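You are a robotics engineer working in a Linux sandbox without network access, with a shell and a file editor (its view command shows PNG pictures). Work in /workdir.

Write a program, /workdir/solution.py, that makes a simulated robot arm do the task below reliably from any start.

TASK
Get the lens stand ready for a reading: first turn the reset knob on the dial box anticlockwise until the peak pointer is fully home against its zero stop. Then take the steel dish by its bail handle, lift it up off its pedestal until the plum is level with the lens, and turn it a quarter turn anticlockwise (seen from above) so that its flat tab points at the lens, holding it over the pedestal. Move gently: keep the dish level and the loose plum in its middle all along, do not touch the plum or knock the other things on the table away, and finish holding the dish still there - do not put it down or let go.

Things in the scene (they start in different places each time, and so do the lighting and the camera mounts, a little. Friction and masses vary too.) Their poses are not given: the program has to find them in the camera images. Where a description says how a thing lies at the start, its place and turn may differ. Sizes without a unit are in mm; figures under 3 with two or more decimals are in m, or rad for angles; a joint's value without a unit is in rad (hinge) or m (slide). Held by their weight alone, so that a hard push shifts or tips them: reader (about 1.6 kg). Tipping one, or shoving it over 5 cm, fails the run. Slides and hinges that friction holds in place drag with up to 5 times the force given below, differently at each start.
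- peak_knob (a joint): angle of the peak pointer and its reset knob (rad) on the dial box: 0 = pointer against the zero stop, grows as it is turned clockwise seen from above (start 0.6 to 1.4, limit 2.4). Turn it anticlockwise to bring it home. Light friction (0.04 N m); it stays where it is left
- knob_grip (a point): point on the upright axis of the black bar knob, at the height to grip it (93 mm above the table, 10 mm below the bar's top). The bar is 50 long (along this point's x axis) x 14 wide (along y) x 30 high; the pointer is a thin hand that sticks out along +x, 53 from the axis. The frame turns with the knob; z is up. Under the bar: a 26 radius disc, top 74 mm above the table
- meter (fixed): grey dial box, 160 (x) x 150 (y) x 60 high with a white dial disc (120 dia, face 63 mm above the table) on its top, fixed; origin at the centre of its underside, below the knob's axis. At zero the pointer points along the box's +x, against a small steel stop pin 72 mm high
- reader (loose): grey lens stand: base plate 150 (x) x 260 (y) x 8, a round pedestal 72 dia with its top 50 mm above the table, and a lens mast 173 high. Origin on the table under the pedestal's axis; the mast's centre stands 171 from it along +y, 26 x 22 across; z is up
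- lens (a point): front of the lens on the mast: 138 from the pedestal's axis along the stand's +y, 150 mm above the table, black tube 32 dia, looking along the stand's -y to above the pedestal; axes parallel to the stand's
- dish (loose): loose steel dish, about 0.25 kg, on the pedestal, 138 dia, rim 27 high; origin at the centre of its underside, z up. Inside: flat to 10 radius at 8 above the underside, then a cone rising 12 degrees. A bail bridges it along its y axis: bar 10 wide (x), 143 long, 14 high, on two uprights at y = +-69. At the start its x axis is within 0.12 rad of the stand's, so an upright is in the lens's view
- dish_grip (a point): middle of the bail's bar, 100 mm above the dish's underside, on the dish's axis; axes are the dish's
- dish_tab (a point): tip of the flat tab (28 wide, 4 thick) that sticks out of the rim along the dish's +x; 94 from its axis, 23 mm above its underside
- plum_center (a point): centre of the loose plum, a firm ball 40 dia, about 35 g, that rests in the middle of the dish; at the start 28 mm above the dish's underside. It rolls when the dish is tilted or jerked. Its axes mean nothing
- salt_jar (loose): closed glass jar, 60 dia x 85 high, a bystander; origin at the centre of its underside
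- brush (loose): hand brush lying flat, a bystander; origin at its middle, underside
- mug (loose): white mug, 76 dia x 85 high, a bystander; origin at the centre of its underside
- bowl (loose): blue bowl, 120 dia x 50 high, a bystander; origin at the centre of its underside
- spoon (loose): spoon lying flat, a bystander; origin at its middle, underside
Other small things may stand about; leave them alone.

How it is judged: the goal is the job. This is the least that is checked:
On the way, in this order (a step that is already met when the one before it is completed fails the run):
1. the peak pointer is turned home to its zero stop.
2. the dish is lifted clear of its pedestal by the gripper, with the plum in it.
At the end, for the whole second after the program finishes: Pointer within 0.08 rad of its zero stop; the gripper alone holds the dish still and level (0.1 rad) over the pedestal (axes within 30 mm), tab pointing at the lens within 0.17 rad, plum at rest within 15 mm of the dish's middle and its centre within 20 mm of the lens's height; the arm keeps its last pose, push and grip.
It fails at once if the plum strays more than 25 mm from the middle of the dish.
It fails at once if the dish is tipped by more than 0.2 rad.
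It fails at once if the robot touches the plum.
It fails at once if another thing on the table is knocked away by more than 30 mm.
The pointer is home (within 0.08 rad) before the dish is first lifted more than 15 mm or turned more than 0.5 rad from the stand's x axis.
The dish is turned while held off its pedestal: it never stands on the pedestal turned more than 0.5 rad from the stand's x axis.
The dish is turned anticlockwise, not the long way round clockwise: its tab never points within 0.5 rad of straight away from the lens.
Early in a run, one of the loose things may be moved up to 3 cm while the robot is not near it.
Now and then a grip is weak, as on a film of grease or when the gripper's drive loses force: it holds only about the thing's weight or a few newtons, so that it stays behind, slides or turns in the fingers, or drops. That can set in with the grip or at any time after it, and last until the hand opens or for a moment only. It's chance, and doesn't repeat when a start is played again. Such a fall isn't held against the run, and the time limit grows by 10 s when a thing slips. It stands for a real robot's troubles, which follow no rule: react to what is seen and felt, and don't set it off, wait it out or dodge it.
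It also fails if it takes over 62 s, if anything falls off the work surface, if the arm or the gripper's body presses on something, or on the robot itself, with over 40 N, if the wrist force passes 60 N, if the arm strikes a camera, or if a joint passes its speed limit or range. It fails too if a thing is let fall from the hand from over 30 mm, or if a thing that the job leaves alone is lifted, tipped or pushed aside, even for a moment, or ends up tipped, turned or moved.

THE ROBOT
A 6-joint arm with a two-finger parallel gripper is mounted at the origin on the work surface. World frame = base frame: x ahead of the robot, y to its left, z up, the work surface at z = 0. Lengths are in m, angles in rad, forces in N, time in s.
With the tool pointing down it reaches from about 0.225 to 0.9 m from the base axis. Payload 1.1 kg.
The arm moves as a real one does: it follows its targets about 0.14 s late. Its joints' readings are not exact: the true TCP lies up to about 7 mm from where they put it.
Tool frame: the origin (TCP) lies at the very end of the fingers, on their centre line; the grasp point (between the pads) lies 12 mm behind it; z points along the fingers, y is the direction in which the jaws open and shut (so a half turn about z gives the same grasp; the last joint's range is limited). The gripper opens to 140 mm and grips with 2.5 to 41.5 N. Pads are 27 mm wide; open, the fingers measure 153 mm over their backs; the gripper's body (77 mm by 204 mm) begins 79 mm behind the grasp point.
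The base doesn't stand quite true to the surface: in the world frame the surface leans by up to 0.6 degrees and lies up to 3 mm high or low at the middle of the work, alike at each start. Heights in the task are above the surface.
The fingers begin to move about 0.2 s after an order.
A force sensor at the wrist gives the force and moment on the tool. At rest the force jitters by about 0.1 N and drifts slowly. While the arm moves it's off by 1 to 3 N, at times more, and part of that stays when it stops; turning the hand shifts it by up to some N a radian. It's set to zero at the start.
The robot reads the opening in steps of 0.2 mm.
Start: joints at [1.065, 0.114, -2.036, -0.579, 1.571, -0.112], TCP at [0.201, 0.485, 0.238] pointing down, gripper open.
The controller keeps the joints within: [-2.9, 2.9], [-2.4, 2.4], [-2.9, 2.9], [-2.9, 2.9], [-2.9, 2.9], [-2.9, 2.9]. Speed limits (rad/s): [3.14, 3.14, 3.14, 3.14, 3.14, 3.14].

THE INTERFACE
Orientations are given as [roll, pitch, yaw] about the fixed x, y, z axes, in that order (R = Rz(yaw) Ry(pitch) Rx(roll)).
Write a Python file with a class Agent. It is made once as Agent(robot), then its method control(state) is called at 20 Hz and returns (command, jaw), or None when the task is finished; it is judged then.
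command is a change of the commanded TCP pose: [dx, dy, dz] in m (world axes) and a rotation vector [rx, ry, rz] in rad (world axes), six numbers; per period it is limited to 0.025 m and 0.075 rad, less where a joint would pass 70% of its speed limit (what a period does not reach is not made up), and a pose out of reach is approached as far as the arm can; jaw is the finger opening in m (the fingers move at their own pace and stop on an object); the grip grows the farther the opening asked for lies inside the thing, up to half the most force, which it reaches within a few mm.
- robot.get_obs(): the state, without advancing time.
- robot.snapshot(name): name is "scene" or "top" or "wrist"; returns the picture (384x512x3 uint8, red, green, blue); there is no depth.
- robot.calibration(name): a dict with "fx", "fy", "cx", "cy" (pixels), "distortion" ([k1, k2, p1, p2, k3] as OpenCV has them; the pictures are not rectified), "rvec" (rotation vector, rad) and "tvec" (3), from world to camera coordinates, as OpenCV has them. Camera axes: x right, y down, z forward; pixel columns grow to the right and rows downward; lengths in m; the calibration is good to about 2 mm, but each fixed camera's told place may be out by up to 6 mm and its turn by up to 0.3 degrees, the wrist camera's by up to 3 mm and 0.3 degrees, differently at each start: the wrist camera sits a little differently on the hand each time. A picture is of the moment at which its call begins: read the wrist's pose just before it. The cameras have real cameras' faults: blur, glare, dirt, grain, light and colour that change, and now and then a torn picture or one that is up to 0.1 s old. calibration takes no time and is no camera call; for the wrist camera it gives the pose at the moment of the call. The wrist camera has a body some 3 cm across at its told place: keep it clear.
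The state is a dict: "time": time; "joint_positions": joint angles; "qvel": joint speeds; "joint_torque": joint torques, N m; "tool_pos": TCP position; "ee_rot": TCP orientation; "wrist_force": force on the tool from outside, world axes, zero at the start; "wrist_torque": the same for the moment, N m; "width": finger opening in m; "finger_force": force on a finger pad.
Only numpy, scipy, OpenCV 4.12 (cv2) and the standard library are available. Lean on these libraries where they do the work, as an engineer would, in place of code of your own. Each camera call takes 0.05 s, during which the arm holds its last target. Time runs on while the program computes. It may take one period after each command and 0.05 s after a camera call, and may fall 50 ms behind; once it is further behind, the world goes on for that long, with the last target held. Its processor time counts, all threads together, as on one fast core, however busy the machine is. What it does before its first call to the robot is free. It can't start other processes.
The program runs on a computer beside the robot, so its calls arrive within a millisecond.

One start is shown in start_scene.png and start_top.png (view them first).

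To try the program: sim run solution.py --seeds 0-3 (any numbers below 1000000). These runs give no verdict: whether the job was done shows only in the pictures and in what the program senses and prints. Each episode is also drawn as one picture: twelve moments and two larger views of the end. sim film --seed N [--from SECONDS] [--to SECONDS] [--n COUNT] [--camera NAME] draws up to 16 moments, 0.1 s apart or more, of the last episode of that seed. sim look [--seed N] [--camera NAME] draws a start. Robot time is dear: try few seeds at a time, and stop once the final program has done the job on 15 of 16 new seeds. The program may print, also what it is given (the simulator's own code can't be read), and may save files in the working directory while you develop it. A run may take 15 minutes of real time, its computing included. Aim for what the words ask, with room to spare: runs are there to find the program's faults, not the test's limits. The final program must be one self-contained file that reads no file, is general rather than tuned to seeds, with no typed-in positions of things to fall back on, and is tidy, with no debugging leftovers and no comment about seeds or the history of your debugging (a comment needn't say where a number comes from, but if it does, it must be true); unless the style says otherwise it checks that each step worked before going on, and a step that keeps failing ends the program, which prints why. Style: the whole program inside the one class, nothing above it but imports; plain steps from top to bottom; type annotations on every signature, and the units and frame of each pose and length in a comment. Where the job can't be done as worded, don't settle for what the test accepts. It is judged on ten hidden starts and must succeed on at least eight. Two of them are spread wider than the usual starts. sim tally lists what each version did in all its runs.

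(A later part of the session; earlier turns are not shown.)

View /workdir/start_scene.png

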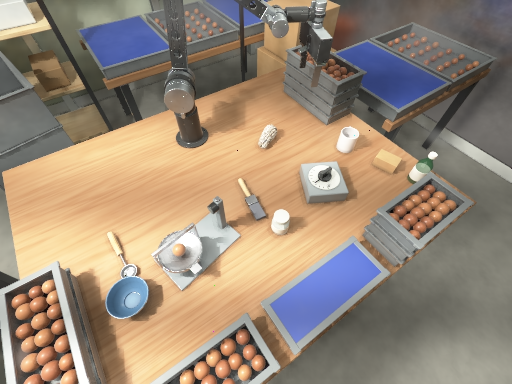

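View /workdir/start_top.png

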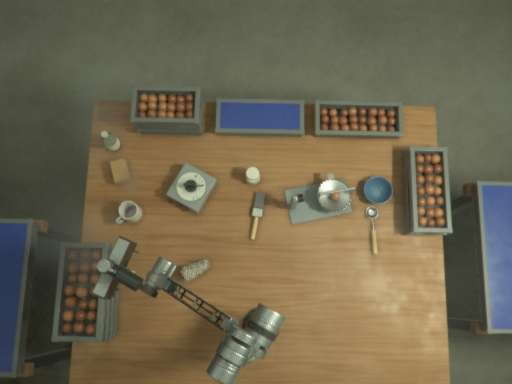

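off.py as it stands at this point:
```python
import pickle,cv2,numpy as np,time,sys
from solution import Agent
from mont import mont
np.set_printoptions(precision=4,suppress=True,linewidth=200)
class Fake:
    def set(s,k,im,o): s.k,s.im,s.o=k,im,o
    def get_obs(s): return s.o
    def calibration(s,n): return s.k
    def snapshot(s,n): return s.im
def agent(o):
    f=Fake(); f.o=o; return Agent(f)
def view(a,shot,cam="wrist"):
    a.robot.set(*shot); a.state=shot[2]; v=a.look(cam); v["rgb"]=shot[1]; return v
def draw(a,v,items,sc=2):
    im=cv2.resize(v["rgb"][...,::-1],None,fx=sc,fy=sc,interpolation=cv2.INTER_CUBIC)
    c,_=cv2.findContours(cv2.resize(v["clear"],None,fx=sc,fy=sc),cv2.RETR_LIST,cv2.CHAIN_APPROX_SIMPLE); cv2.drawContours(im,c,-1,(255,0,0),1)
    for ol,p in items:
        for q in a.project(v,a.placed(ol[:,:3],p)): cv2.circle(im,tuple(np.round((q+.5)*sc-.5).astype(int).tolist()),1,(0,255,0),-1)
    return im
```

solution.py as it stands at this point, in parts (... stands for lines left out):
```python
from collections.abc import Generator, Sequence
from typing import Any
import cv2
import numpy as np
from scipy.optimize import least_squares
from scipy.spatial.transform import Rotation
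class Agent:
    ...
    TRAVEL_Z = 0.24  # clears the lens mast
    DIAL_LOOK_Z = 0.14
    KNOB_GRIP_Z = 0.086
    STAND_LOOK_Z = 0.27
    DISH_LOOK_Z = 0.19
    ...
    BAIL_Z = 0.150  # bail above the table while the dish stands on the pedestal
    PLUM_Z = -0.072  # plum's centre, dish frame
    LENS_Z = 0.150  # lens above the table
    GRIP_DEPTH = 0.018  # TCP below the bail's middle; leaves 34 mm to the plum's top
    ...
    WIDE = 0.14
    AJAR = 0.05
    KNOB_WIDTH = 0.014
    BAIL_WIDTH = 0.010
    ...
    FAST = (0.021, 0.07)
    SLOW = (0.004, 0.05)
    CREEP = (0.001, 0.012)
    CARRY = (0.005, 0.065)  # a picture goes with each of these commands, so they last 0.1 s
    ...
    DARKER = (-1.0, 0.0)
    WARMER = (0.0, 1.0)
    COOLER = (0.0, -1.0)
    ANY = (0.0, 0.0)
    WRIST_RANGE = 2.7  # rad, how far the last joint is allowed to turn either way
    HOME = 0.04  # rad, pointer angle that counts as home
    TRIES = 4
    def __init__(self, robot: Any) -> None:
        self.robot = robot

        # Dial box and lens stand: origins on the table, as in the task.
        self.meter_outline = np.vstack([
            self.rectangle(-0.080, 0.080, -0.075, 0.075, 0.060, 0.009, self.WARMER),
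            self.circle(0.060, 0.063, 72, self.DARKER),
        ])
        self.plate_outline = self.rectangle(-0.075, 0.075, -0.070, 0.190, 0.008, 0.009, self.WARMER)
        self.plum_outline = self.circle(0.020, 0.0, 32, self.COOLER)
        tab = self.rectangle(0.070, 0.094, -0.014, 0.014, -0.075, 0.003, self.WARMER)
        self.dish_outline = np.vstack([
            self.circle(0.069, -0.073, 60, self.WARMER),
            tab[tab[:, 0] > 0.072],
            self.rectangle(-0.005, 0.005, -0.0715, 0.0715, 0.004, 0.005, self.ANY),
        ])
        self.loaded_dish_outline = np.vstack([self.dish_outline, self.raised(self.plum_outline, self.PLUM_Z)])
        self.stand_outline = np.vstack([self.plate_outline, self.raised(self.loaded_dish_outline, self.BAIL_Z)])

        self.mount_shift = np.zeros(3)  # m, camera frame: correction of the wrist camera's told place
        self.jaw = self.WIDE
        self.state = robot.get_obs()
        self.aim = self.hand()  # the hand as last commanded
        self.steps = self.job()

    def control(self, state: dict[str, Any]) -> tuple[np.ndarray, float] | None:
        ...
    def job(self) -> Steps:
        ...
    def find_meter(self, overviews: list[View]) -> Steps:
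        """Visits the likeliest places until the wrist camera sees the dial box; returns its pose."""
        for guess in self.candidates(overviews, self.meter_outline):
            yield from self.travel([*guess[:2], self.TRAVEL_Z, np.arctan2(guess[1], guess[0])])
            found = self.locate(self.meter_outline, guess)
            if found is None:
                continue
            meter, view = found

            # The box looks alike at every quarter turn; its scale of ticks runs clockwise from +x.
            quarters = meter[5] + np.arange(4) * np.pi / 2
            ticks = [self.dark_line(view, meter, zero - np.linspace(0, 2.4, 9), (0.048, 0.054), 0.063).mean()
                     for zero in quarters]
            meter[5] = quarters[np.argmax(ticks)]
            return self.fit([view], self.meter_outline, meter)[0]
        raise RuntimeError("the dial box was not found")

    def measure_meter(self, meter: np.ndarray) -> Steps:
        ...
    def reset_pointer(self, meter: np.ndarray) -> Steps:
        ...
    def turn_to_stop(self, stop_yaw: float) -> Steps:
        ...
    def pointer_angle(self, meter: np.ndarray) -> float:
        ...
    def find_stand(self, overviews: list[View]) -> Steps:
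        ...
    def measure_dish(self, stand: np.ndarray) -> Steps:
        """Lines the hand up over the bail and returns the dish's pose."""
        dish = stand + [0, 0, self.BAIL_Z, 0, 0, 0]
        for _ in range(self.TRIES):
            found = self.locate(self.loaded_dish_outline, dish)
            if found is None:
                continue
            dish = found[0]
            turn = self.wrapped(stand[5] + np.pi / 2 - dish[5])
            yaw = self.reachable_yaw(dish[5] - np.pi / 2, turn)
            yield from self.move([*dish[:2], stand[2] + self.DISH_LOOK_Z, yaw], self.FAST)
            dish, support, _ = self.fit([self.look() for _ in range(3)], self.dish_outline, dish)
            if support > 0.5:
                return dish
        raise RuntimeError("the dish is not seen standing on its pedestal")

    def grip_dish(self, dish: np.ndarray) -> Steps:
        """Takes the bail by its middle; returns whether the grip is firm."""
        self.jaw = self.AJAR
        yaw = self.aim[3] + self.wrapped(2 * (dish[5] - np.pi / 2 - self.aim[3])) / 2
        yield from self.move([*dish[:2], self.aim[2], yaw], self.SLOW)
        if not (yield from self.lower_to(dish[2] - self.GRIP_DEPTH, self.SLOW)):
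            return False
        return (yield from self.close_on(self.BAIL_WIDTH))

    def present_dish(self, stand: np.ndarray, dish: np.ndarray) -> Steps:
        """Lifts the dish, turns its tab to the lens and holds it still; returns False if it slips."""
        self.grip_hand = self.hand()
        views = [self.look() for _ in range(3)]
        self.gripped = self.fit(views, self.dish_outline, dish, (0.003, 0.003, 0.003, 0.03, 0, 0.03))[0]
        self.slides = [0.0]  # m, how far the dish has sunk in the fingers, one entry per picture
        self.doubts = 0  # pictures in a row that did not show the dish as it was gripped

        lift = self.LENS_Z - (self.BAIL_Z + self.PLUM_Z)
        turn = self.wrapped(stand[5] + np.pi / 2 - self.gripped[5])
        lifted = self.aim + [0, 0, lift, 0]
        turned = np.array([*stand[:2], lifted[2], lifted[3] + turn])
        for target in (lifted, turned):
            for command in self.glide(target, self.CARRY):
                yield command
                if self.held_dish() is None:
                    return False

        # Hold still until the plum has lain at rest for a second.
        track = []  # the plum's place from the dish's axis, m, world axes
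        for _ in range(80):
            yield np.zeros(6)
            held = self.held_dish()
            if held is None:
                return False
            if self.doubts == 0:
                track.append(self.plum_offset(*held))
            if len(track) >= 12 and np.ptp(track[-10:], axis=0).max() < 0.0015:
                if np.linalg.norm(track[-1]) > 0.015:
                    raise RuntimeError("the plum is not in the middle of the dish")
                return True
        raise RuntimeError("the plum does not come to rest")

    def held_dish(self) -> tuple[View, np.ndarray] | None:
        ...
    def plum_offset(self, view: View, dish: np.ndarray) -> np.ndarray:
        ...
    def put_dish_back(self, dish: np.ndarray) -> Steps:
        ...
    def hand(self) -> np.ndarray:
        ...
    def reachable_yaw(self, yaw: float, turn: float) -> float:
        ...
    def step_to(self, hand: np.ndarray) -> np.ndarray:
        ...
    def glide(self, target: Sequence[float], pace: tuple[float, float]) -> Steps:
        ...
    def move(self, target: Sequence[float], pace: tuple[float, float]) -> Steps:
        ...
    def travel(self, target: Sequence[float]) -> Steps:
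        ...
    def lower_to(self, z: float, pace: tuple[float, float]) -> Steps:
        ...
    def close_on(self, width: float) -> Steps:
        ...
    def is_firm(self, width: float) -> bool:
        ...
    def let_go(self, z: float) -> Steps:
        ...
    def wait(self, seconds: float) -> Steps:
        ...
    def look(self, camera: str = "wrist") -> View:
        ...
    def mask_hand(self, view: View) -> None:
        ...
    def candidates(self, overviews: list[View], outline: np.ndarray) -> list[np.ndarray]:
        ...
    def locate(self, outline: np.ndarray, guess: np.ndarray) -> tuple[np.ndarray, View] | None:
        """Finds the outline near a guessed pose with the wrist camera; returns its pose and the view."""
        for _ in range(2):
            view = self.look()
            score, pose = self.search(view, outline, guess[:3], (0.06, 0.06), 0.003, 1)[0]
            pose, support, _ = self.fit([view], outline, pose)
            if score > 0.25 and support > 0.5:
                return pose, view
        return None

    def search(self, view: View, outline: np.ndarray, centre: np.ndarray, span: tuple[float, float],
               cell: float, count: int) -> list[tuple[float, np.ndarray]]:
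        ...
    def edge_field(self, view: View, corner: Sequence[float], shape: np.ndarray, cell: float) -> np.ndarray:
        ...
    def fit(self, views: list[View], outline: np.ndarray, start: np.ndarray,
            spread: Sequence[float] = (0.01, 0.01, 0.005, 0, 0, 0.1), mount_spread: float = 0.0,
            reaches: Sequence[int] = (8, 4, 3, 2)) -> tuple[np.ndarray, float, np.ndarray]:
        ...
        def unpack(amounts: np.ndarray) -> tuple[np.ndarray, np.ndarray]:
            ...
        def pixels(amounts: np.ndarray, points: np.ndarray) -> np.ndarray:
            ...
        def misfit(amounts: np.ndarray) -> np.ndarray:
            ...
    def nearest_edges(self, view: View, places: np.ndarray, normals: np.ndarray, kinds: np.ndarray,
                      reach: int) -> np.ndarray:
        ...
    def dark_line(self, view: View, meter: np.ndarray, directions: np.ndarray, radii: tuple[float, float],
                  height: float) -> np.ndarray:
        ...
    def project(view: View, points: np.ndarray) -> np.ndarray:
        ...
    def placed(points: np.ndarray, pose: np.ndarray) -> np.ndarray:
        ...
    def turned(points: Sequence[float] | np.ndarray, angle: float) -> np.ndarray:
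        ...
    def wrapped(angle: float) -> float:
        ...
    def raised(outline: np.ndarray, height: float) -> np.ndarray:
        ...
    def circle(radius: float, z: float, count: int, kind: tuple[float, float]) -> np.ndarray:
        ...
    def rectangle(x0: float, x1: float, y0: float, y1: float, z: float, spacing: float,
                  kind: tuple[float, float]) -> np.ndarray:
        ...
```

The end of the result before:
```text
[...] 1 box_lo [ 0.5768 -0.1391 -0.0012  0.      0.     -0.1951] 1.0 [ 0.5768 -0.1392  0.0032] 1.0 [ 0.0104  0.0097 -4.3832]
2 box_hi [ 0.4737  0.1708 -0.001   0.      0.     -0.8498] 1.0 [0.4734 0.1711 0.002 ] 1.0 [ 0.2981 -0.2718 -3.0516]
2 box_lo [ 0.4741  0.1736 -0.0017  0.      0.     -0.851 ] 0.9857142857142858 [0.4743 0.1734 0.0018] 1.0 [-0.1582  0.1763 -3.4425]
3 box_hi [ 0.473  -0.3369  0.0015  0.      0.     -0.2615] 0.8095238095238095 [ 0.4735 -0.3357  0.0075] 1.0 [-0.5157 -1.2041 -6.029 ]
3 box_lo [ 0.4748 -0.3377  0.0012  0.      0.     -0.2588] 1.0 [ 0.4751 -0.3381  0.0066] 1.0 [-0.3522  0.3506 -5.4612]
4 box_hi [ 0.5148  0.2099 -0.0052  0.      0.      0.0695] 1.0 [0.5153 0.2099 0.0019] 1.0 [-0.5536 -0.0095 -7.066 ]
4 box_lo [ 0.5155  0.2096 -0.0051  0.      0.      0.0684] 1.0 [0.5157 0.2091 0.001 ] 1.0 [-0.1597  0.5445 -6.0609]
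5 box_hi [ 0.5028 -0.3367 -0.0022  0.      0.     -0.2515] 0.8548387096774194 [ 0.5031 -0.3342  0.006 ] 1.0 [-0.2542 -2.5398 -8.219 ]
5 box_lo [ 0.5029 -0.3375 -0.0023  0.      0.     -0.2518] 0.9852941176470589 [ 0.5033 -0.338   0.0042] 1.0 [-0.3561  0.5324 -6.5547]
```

```bash
cd /workdir; python3 - <<'E'
s=open("solution.py").read()
def rep(a,b):
    global s
    assert s.count(a)==1,(s.count(a),a); s=s.replace(a,b)
rep("0.075, 0.060, 0.009, self.WARMER),","0.075, 0.058, 0.009, self.WARMER),  # just under its top")
rep("self.circle(0.060, 0.063, 72, self.DARKER),","self.circle(0.0608, 0.063, 72, self.DARKER),  # the white dial looks a little larger than it is")
rep("""            meter[5] = quarters[np.argmax(ticks)]
            return self.fit([view], self.meter_outline, meter)[0]
""","""            meter[5] = quarters[np.argmax(ticks)]
            if max(ticks) > 0.01:
                return self.fit([view], self.meter_outline, meter)[0]
""")
rep("score > 0.25 and support > 0.5","score > 0.25 and support > 0.3")
rep("""            dish, support, _ = self.fit([self.look() for _ in range(3)], self.dish_outline, dish)
            if support > 0.5:
                return dish
""","""            views = [self.look(), self.look()]
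            # Highlights along the bail can pass for its edges, so several starts are compared.
            fits = [self.fit(views, self.dish_outline, dish + [0, 0, 0, 0, 0, nudge]) for nudge in (-0.03, 0, 0.03)]
            dish, support, _ = max(fits, key=lambda fit: fit[1])
            if support > 0.4:
                return dish
""")
rep("""        views = [self.look() for _ in range(3)]
        self.gripped = self.fit(views, self.dish_outline, dish, (0.003, 0.003, 0.003, 0.03, 0, 0.03))[0]
""","""        views = [self.look() for _ in range(3)]
        squared = np.array([*dish[:5], dish[5] + self.bail_skew(dish)])  # the pads have squared the bail up
        self.gripped = self.fit(views, self.dish_outline, squared, (0.001, 0.001, 0.003, 0.01, 0, 0))[0]
""")
rep("""        yaw = self.aim[3] + self.wrapped(2 * (dish[5] - np.pi / 2 - self.aim[3])) / 2
        yield from self.move([*dish[:2], self.aim[2], yaw], self.SLOW)
""","""        yield from self.move([*dish[:2], self.aim[2], self.aim[3] - self.bail_skew(dish)], self.SLOW)
""")
rep("""    def present_dish(""","""    def bail_skew(self, dish: np.ndarray) -> float:
        \"\"\"How far the pads are turned anticlockwise from lying along the bail, rad.\"\"\"
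        return self.wrapped(2 * (self.aim[3] - dish[5] + np.pi / 2)) / 2

    def present_dish(""")
open("solution.py","w").write(s)
E
cat > wrap.py <<'E'


import pickle, time, os
Base = Agent
class Agent(Base):
    def __init__(s, robot):
        s.log=[];s.shots=[];s.fits=[];s.ev=[]
        class Spy:
            get_obs=staticmethod(robot.get_obs); calibration=staticmethod(robot.calibration)
            def snapshot(_,n):
                o=robot.get_obs();k=robot.calibration(n);im=robot.snapshot(n);s.shots.append((n,k,im,o));return im
        super().__init__(Spy())
    def say(s,*a):
        print("%.1f"%s.state["time"],*[np.round(x,4).tolist() if isinstance(x,(np.ndarray,float)) else x for x in a])
    def control(s,st):
        r=super().control(st); s.log.append({**st,"aim":s.aim.copy(),"jaw":s.jaw})
        if r is None:
            n="data/r_%d.pkl"%(time.time()*1e6%1e12); pickle.dump((s.shots,s.log,s.fits,s.mount_shift),open(n,"wb")); print(n)
            H=[f for f in s.fits if f[0]=="held"]; P=np.array([f[2] for f in s.fits if f[0]=="plum"])
            if H: print("slide mm",np.round([min(s.slides)*1e3,max(s.slides)*1e3,s.slides[-1]*1e3],1),"support min %.2f"%min(f[3] for f in H),"roll",np.round([min(f[2][3] for f in H),max(f[2][3] for f in H)],3))
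            if len(P): print("plum mm",(P[-1]*1e3).round(1),"n",len(P),"ptp",(np.ptp(P[-10:],axis=0)*1e3).round(2),"Fz",st["wrist_force"].round(1))
        return r
    def fit(s,views,ol,start,*a,**k):
        r=super().fit(views,ol,start,*a,**k)
        s.fits.append(("held" if "reaches" in k else "fit",len(s.shots)-1,r[0].copy(),r[1])); s.last=r; return r
    def plum_offset(s,v,d):
        r=super().plum_offset(v,d); s.fits.append(("plum",len(s.shots)-1,r,s.last[1])); return r
    def pointer_angle(s,m):
        r=super().pointer_angle(m); s.say("pointer",r); return r
    def measure_meter(s,m):
        r=yield from super().measure_meter(m); s.say("meter",r[[0,1,2,5]],s.last[1],s.mount_shift); return r
    def find_stand(s,m):
        r=yield from super().find_stand(m); s.say("stand",r[[0,1,2,5]],s.last[1]); return r
    def measure_dish(s,m):
        r=yield from super().measure_dish(m); s.say("dish",r[[0,1,2,5]],s.last[1]); return r
    def close_on(s,w):
        f=s.state["wrist_force"]
        r=yield from super().close_on(w); s.say("closed",s.state["width"],round(s.state["finger_force"],1),(s.state["wrist_force"]-f).round(1)); return r
    def turn_to_stop(s,y):
        r=yield from super().turn_to_stop(y); s.say("stop: over",s.hand()[3]-y,s.state["wrist_torque"][2],s.state["width"],s.state["wrist_force"].round(1)); return r
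    def put_dish_back(s,*a):
        s.say("PUT BACK",np.round(np.array(s.slides[-6:])*1e3,1),s.state["width"],s.state["finger_force"],s.aim-s.grip_hand); yield from super().put_dish_back(*a); s.say("down",s.hand()-s.grip_hand,s.state["wrist_force"].round(1))
E
cat > go.sh <<'E'
cat solution.py wrap.py $2 > dev.py; sim run dev.py --seeds $1 | tee last.txt
python3 - <<'P'
import re,os
seed=None
for l in open("last.txt"):
    m=re.match(r"seed (\d+):",l)
    if m: seed=m[1]
    m=re.search(r"data/r_\d+.pkl",l)
    if m: os.rename(m[0],f"data/run{seed}.pkl")
P
E
bash go.sh 0-2
```

```text
seed 0: ran (32.77 s, 0.77 s of it while the program computed)
  peaks (forces smoothed over 0.04 s; joint_speed as a share of its limit): {'wrist_N': 14.54, 'joint_speed': 0.41}
  printed:
    2.7 pointer 1.035
    6.4 meter [0.5994, 0.1772, 0.0009, 0.2717] 0.9783 [0.0001, 0.0027, 0.0]
    6.4 pointer 1.04
    10.5 closed 0.0139 20.7 [-4.6, -2.1, 7.4]
    12.9 stop: over 0.0286 -0.7287 0.0143 [-4.1, -5.4, 7.2]
    14.9 pointer 0.025
    19.0 stand [0.5218, -0.1577, 0.0025, -0.3978] 0.8043
    19.9 dish [0.5233, -0.1589, 0.1557, -0.2974] 0.6156
    23.7 closed 0.0099 20.8 [-0.3, 0.2, 0.9]
    Done: the pointer is home and the dish is held before the lens.
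    data/r_219028562462.pkl
    slide mm [-0.2  2.7  0.7] support min 0.38 roll [-0.013  0.01 ]
    plum mm [-2.8  0. ] n 12 ptp [1.43 1.16] Fz [ 0.8 -0.6 -3.2]
seed 1: ran (32.82 s, 0.68 s of it while the program computed)
  peaks (forces smoothed over 0.04 s; joint_speed as a share of its limit): {'wrist_N': 10.91, 'joint_speed': 0.57}
  printed:
    3.5 pointer 0.885
    7.5 meter [0.5761, -0.1422, 0.0001, -0.196] 1.0 [-0.0024, 0.0027, 0.0]
    7.5 pointer 0.91
    11.6 closed 0.0139 20.7 [-3.8, 0.5, 5.5]
    13.8 stop: over 0.0391 -0.7479 0.0145 [-3.1, 0.4, 4.2]
    15.8 pointer 0.015
    18.8 stand [0.5704, 0.1638, 0.0009, 0.3467] 0.7935
    19.7 dish [0.5674, 0.1635, 0.1521, 0.3098] 0.6088
    23.6 closed 0.0099 20.8 [0.3, -0.2, 0.1]
    Done: the pointer is home and the dish is held before the lens.
    data/r_219029712677.pkl
    slide mm [-0.6  1.5 -0.1] support min 0.39 roll [-0.007  0.023]
    plum mm [-1.6  1. ] n 12 ptp [1.09 0.56] Fz [-0.2  0.1 -2.7]
seed 2: ran (32.48 s, 0.68 s of it while the program computed)
  peaks (forces smoothed over 0.04 s; joint_speed as a share of its limit): {'wrist_N': 9.79, 'joint_speed': 0.41}
  printed:
    2.4 pointer 1.13
    6.4 meter [0.4762, 0.1711, -0.0017, -0.8506] 0.9946 [0.0004, 0.0037, 0.0]
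    6.4 pointer 1.145
    10.5 closed 0.0139 20.8 [4.5, -1.0, -1.0]
    13.1 stop: over 0.041 -0.7666 0.0145 [-3.7, -2.6, 7.7]
    15.1 pointer 0.02
    18.4 stand [0.547, -0.289, 0.0008, -0.3421] 0.7609
    19.4 dish [0.5487, -0.2889, 0.1516, -0.3626] 0.585
    23.2 closed 0.0099 20.7 [0.2, -0.0, 0.1]
    Done: the pointer is home and the dish is held before the lens.
    data/r_219029320552.pkl
    slide mm [-0.6  0.7 -0.2] support min 0.34 roll [-0.013  0.005]
    plum mm [-0.6  1.1] n 12 ptp [0.58 0.67] Fz [-0.2 -0.2 -3.3]
seed 0 drawn, picture: /workdir/pics/film_18_0.png
seed 1 drawn, picture: /workdir/pics/film_18_1.png
seed 2 drawn, picture: /workdir/pics/film_18_2.png
3 run
```

View /workdir/pics/film_18_0.png

```bash
cd /workdir; cat > t4.py <<'E'
from off import *
out=[]
for sd in sys.argv[1:]:
    shots,log,fits,ms=pickle.load(open(f"data/run{sd}.pkl","rb")); a=agent(log[0]); a.mount_shift=ms
    k=[i for i,s in enumerate(shots) if s[0]=="wrist" and s[3]["tool_pos"][2]<.16 and s[3]["width"]>.03][-1]
    out.append(draw(a,view(a,shots[k][1:]),[])[:700,160:900])
    H=[f for f in fits if f[0]=="held"]
    for f in (H[0],H[-1]): out.append(draw(a,view(a,shots[f[1]][1:]),[(a.dish_outline,f[2])])[:700,160:900])
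    print(np.array([f[3] for f in H]).round(2))
mont(out,"a.png",3,.9)
shots,log,fits,ms=pickle.load(open(f"data/run{sys.argv[1]}.pkl","rb"))
for l in log:
    if 9.5<l["time"]<13.6: print("%.2f"%l["time"],l["aim"][3].round(3),l["ee_rot"][2].round(3),l["width"],round(l["finger_force"],1),l["wrist_force"].round(1),l["wrist_torque"].round(2))
E
python3 t4.py 0 1 2
```

View /workdir/a.png

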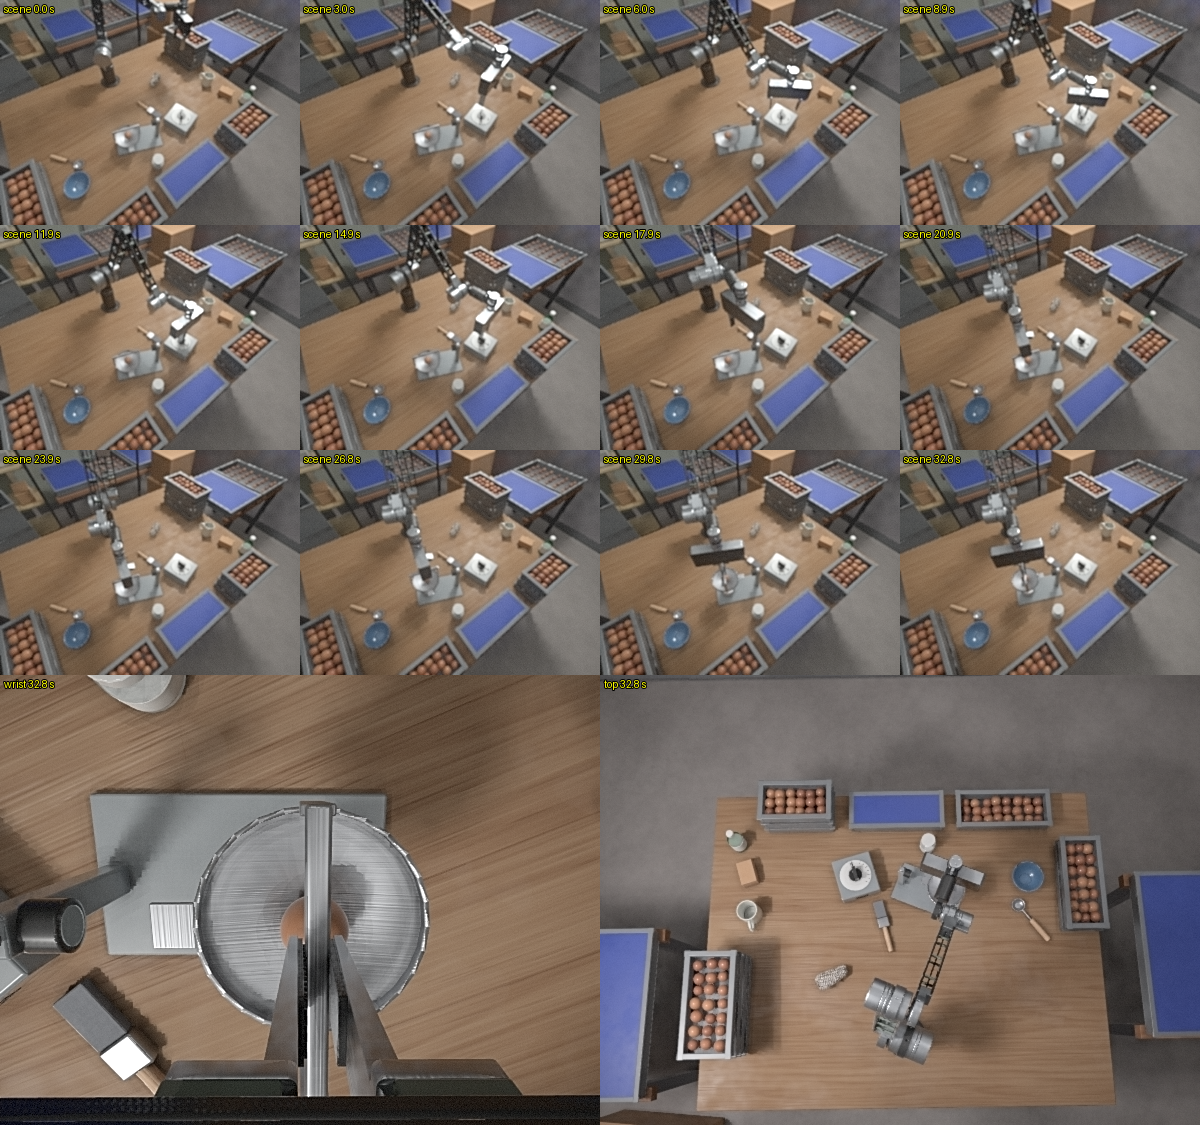

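```text
[0.66 0.67 0.67 0.69 0.7  0.72 0.71 0.71 0.66 0.67 0.7  0.69 0.67 0.69 0.72 0.71 0.7  0.72 0.72 0.7  0.73 0.75 0.75 0.73 0.75 0.75 0.75 0.74 0.71 0.74 0.69 0.73 0.69 0.64 0.71 0.7  0.73 0.75 0.72
 0.71 0.72 0.7  0.67 0.64 0.56 0.49 0.44 0.42 0.43 0.42 0.44 0.4  0.42 0.44 0.43 0.42 0.42 0.43 0.43 0.42 0.43 0.39 0.39 0.43 0.4  0.42 0.39 0.38 0.4  0.42 0.39 0.39 0.39 0.4  0.39]
[0.67 0.69 0.72 0.7  0.7  0.7  0.71 0.7  0.72 0.72 0.71 0.7  0.74 0.76 0.76 0.75 0.75 0.75 0.75 0.74 0.75 0.78 0.76 0.78 0.76 0.78 0.78 0.78 0.75 0.76 0.76 0.72 0.74 0.73 0.74 0.76 0.73 0.74 0.78
 0.73 0.69 0.71 0.68 0.67 0.67 0.66 0.62 0.54 0.45 0.4  0.39 0.42 0.39 0.42 0.48 0.45 0.42 0.43 0.44 0.45 0.43 0.43 0.43 0.42 0.43 0.42 0.42 0.4  0.41 0.42 0.42 0.42 0.41 0.42 0.43 0.42 0.42 0.41]
[0.67 0.62 0.71 0.64 0.62 0.62 0.66 0.63 0.63 0.64 0.64 0.63 0.66 0.66 0.66 0.66 0.68 0.66 0.67 0.67 0.67 0.67 0.68 0.69 0.7  0.69 0.7  0.69 0.68 0.67 0.67 0.7  0.7  0.66 0.66 0.66 0.68 0.67 0.68
 0.64 0.65 0.62 0.62 0.7  0.66 0.63 0.49 0.48 0.4  0.41 0.34 0.35 0.37 0.36 0.42 0.44 0.43 0.42 0.41 0.43 0.41 0.41 0.41 0.42 0.39 0.4  0.42 0.39 0.4  0.39 0.4  0.4  0.42 0.41 0.41 0.4  0.41 0.42]
9.51 -0.768 -0.768 0.019403999999999998 0.0 [ 0.6 -1.  -0. ] [-0.06 -0.02 -0.02]
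9.56 -0.768 -0.768 0.018216 0.0 [ 0.7 -0.9  0.2] [-0.05 -0.03 -0.01]
9.61 -0.768 -0.768 0.017027999999999998 0.0 [ 0.6 -1.2  0.1] [-0.06 -0.03 -0.  ]
9.66 -0.768 -0.768 0.01584 0.0 [ 0.5 -1.3  0.1] [-0.07 -0.04 -0.02]
9.71 -0.768 -0.768 0.014651999999999998 0.7 [-0.5 -1.7  0.7] [-0.2   0.21 -0.01]
9.76 -0.768 -0.768 0.013859999999999999 20.7 [-4.1 -3.6  7.3] [-0.58  0.96  0.09]
9.81 -0.768 -0.768 0.013859999999999999 20.7 [-4.2 -3.6  7.4] [-0.54  1.01  0.09]
9.86 -0.768 -0.768 0.013859999999999999 20.7 [-4.4 -3.4  7.1] [-0.55  0.99  0.09]
9.91 -0.768 -0.768 0.013859999999999999 20.7 [-4.2 -3.6  7.2] [-0.56  0.99  0.09]
9.96 -0.768 -0.768 0.013859999999999999 20.7 [-4.  -3.5  7.4] [-0.56  0.99  0.08]
10.01 -0.768 -0.768 0.013859999999999999 20.7 [-4.1 -3.5  7.4] [-0.55  1.02  0.08]
10.06 -0.768 -0.768 0.013859999999999999 20.7 [-3.8 -3.2  7.4] [-0.55  1.    0.09]
10.11 -0.768 -0.768 0.013859999999999999 20.7 [-4.3 -3.4  7.4] [-0.56  1.    0.09]
10.16 -0.768 -0.768 0.013859999999999999 20.7 [-4.  -3.4  7.4] [-0.54  1.    0.08]
10.21 -0.768 -0.768 0.013859999999999999 20.7 [-4.1 -3.4  7.2] [-0.56  1.03  0.09]
10.26 -0.768 -0.768 0.013859999999999999 20.7 [-4.3 -3.4  7.3] [-0.56  1.    0.09]
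10.31 -0.768 -0.768 0.013859999999999999 20.7 [-4.1 -3.6  7.1] [-0.56  1.    0.09]
10.36 -0.768 -0.768 0.013859999999999999 20.7 [-4.1 -3.6  7.4] [-0.57  1.    0.09]
10.41 -0.768 -0.768 0.013859999999999999 20.7 [-4.3 -3.5  7.3] [-0.56  1.01  0.08]
10.46 -0.768 -0.768 0.013859999999999999 20.7 [-4.1 -3.6  7.5] [-0.56  1.    0.09]
10.51 -0.765 -0.768 0.013859999999999999 20.7 [-4.1 -3.4  7.4] [-0.56  1.    0.09]
10.56 -0.758 -0.768 0.013859999999999999 20.7 [-4.3 -3.4  7.5] [-0.56  0.98  0.09]
10.61 -0.747 -0.767 0.013859999999999999 20.7 [-4.2 -3.7  7.2] [-0.55  1.    0.04]
10.66 -0.731 -0.766 0.013859999999999999 20.7 [-3.8 -3.7  7.5] [-0.55  1.02 -0.17]
10.71 -0.71 -0.76 0.013859999999999999 20.7 [-4.2 -3.7  7.6] [-0.55  1.04 -0.19]
10.76 -0.685 -0.751 0.013859999999999999 20.7 [-4.9 -4.   8.1] [-0.57  1.1  -0.19]
10.81 -0.657 -0.738 0.013859999999999999 20.7 [-5.1 -4.2  8. ] [-0.59  1.16 -0.2 ]
10.86 -0.625 -0.72 0.013859999999999999 20.7 [-5.4 -4.3  8.1] [-0.65  1.24 -0.2 ]
10.91 -0.589 -0.698 0.013859999999999999 20.7 [-4.7 -4.4  8.4] [-0.67  1.33 -0.2 ]
10.96 -0.551 -0.673 0.013859999999999999 20.7 [-5.3 -4.1  8.5] [-0.71  1.44 -0.21]
11.01 -0.511 -0.644 0.013859999999999999 20.7 [-6.6 -4.5  9.4] [-0.75  1.56 -0.21]
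11.06 -0.468 -0.611 0.013859999999999999 20.7 [-5.6 -4.1  9. ] [-0.74  1.45 -0.21]
11.11 -0.423 -0.575 0.013859999999999999 20.7 [-6.3 -5.1  8.6] [-0.76  1.49 -0.21]
11.16 -0.378 -0.537 0.013859999999999999 20.7 [-7.4 -3.9  8.9] [-0.79  1.52 -0.21]
11.21 -0.331 -0.496 0.013859999999999999 20.7 [-7.1 -3.6  8.6] [-0.82  1.55 -0.2 ]
11.26 -0.285 -0.453 0.013859999999999999 20.7 [-7.2 -5.5  9.8] [-0.84  1.57 -0.21]
11.31 -0.238 -0.409 0.013859999999999999 20.7 [-7.2 -5.8  9.9] [-0.87  1.6  -0.22]
11.36 -0.193 -0.364 0.013859999999999999 20.7 [-7.3 -5.6  9.9] [-0.9   1.65 -0.2 ]
11.41 -0.148 -0.318 0.013859999999999999 20.7 [-6.5 -6.4  8.8] [-0.93  1.66 -0.22]
11.46 -0.106 -0.272 0.013859999999999999 20.7 [-6.6 -5.9  9.2] [-0.96  1.66 -0.2 ]
11.51 -0.065 -0.227 0.013859999999999999 20.7 [-7.1 -5.6  8.8] [-0.98  1.69 -0.2 ]
11.56 -0.027 -0.182 0.013859999999999999 20.7 [-7.9 -6.  10.4] [-1.03  1.68 -0.2 ]
11.61 0.009 -0.139 0.013859999999999999 20.7 [-8.  -6.3 10.3] [-1.06  1.72 -0.2 ]
11.66 0.041 -0.097 0.013859999999999999 20.7 [-7.2 -6.7 11. ] [-1.08  1.71 -0.21]
11.71 0.069 -0.058 0.013859999999999999 20.7 [-7.7 -6.4 10.7] [-1.11  1.72 -0.2 ]
11.76 0.094 -0.021 0.013859999999999999 20.7 [-7.3 -6.7 10.6] [-1.14  1.72 -0.21]
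11.81 0.114 0.013 0.013859999999999999 20.7 [-7.9 -6.6 10.6] [-1.15  1.73 -0.21]
11.86 0.131 0.043 0.013859999999999999 20.7 [-8.2 -6.9 10.8] [-1.16  1.73 -0.21]
11.91 0.142 0.07 0.013859999999999999 20.7 [-7.  -6.7 10.9] [-1.18  1.71 -0.2 ]
11.96 0.149 0.093 0.013859999999999999 20.7 [-6.7 -6.8 10.1] [-1.19  1.73 -0.2 ]
12.01 0.152 0.112 0.013859999999999999 20.7 [-7.5 -7.1  9.7] [-1.21  1.73 -0.18]
12.06 0.164 0.127 0.013859999999999999 20.7 [-7.4 -6.3 10. ] [-1.22  1.72 -0.2 ]
12.11 0.176 0.137 0.013859999999999999 20.7 [-7.3 -6.9 10.3] [-1.22  1.72 -0.21]
12.16 0.188 0.146 0.013859999999999999 20.7 [-7.3 -6.5 10. ] [-1.23  1.71 -0.2 ]
12.21 0.2 0.156 0.013859999999999999 20.7 [-7.6 -7.1 10.7] [-1.23  1.7  -0.2 ]
12.26 0.212 0.167 0.013859999999999999 20.7 [-7.4 -6.1 10.3] [-1.23  1.73 -0.19]
12.31 0.224 0.178 0.013859999999999999 20.7 [-7.5 -6.9 10.4] [-1.26  1.71 -0.2 ]
12.36 0.236 0.19 0.013859999999999999 20.7 [-7.1 -6.5  9.8] [-1.24  1.71 -0.2 ]
12.41 0.248 0.202 0.013859999999999999 20.7 [-8.  -6.5 10.2] [-1.26  1.71 -0.2 ]
12.46 0.26 0.214 0.013859999999999999 20.7 [-7.9 -6.5 10.5] [-1.27  1.7  -0.2 ]
12.51 0.272 0.226 0.013859999999999999 20.7 [-7.5 -6.2 10. ] [-1.27  1.7  -0.2 ]
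12.56 0.284 0.238 0.013859999999999999 20.7 [-7.3 -6.4 10.3] [-1.29  1.69 -0.2 ]
12.61 0.296 0.25 0.013859999999999999 20.7 [-7.5 -6.5 10.4] [-1.29  1.69 -0.21]
12.66 0.308 0.262 0.013859999999999999 20.7 [-7.  -7.1 10.6] [-1.3   1.68 -0.21]
12.71 0.308 0.273 0.013859999999999999 20.8 [-6.8 -7.2  9.8] [-1.25  1.54 -0.35]
12.76 0.308 0.283 0.014058 21.0 [-6.2 -6.1  9.2] [-1.13  1.4  -0.65]
12.81 0.308 0.292 0.014256 21.2 [-5.1 -5.1  8.3] [-1.05  1.23 -0.72]
12.86 0.308 0.297 0.014256 21.3 [-4.8 -5.5  7.3] [-1.01  1.08 -0.74]
12.91 0.308 0.3 0.014256 21.3 [-4.1 -5.4  7.2] [-0.98  0.97 -0.73]
12.96 0.308 0.302 0.014256 21.4 [-3.8 -5.3  7.4] [-0.98  0.95 -0.78]
13.01 0.308 0.302 0.014256 21.4 [-3.8 -5.5  7.2] [-0.97  0.96 -0.78]
13.06 0.308 0.303 0.014256 21.4 [-4.  -5.3  7. ] [-0.99  0.96 -0.76]
13.11 0.308 0.303 0.014256 21.4 [-3.9 -5.1  7. ] [-0.97  0.95 -0.77]
13.16 0.308 0.307 0.019007999999999997 0.0 [0.1 0.1 0.1] [ 0.03  0.02 -0.  ]
13.21 0.308 0.307 0.027918 0.0 [ 0.6 -0.3 -0.2] [-0.01 -0.04 -0.01]
13.26 0.308 0.307 0.038015999999999994 0.0 [ 0.5 -0.2 -0. ] [-0.01 -0.01 -0.  ]
13.31 0.308 0.307 0.045737999999999994 0.0 [ 0.7 -0.3  0. ] [-0.03 -0.05 -0.01]
13.36 0.308 0.307 0.04851 0.0 [ 0.5 -0.2  0.1] [-0.04 -0.03  0.01]
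13.41 0.308 0.307 0.049499999999999995 0.0 [ 0.7 -0.5 -0.3] [-0.02 -0.03  0.01]
13.46 0.308 0.307 0.049895999999999996 0.0 [0.4 0.  0. ] [-0.03 -0.03  0.  ]
13.51 0.308 0.307 0.049895999999999996 0.0 [ 0.3  0.3 -0.8] [-0.03 -0.01 -0.01]
13.56 0.308 0.307 0.049895999999999996 0.0 [ 0.1 -0.2 -0.7] [-0.03 -0.03 -0.  ]
```

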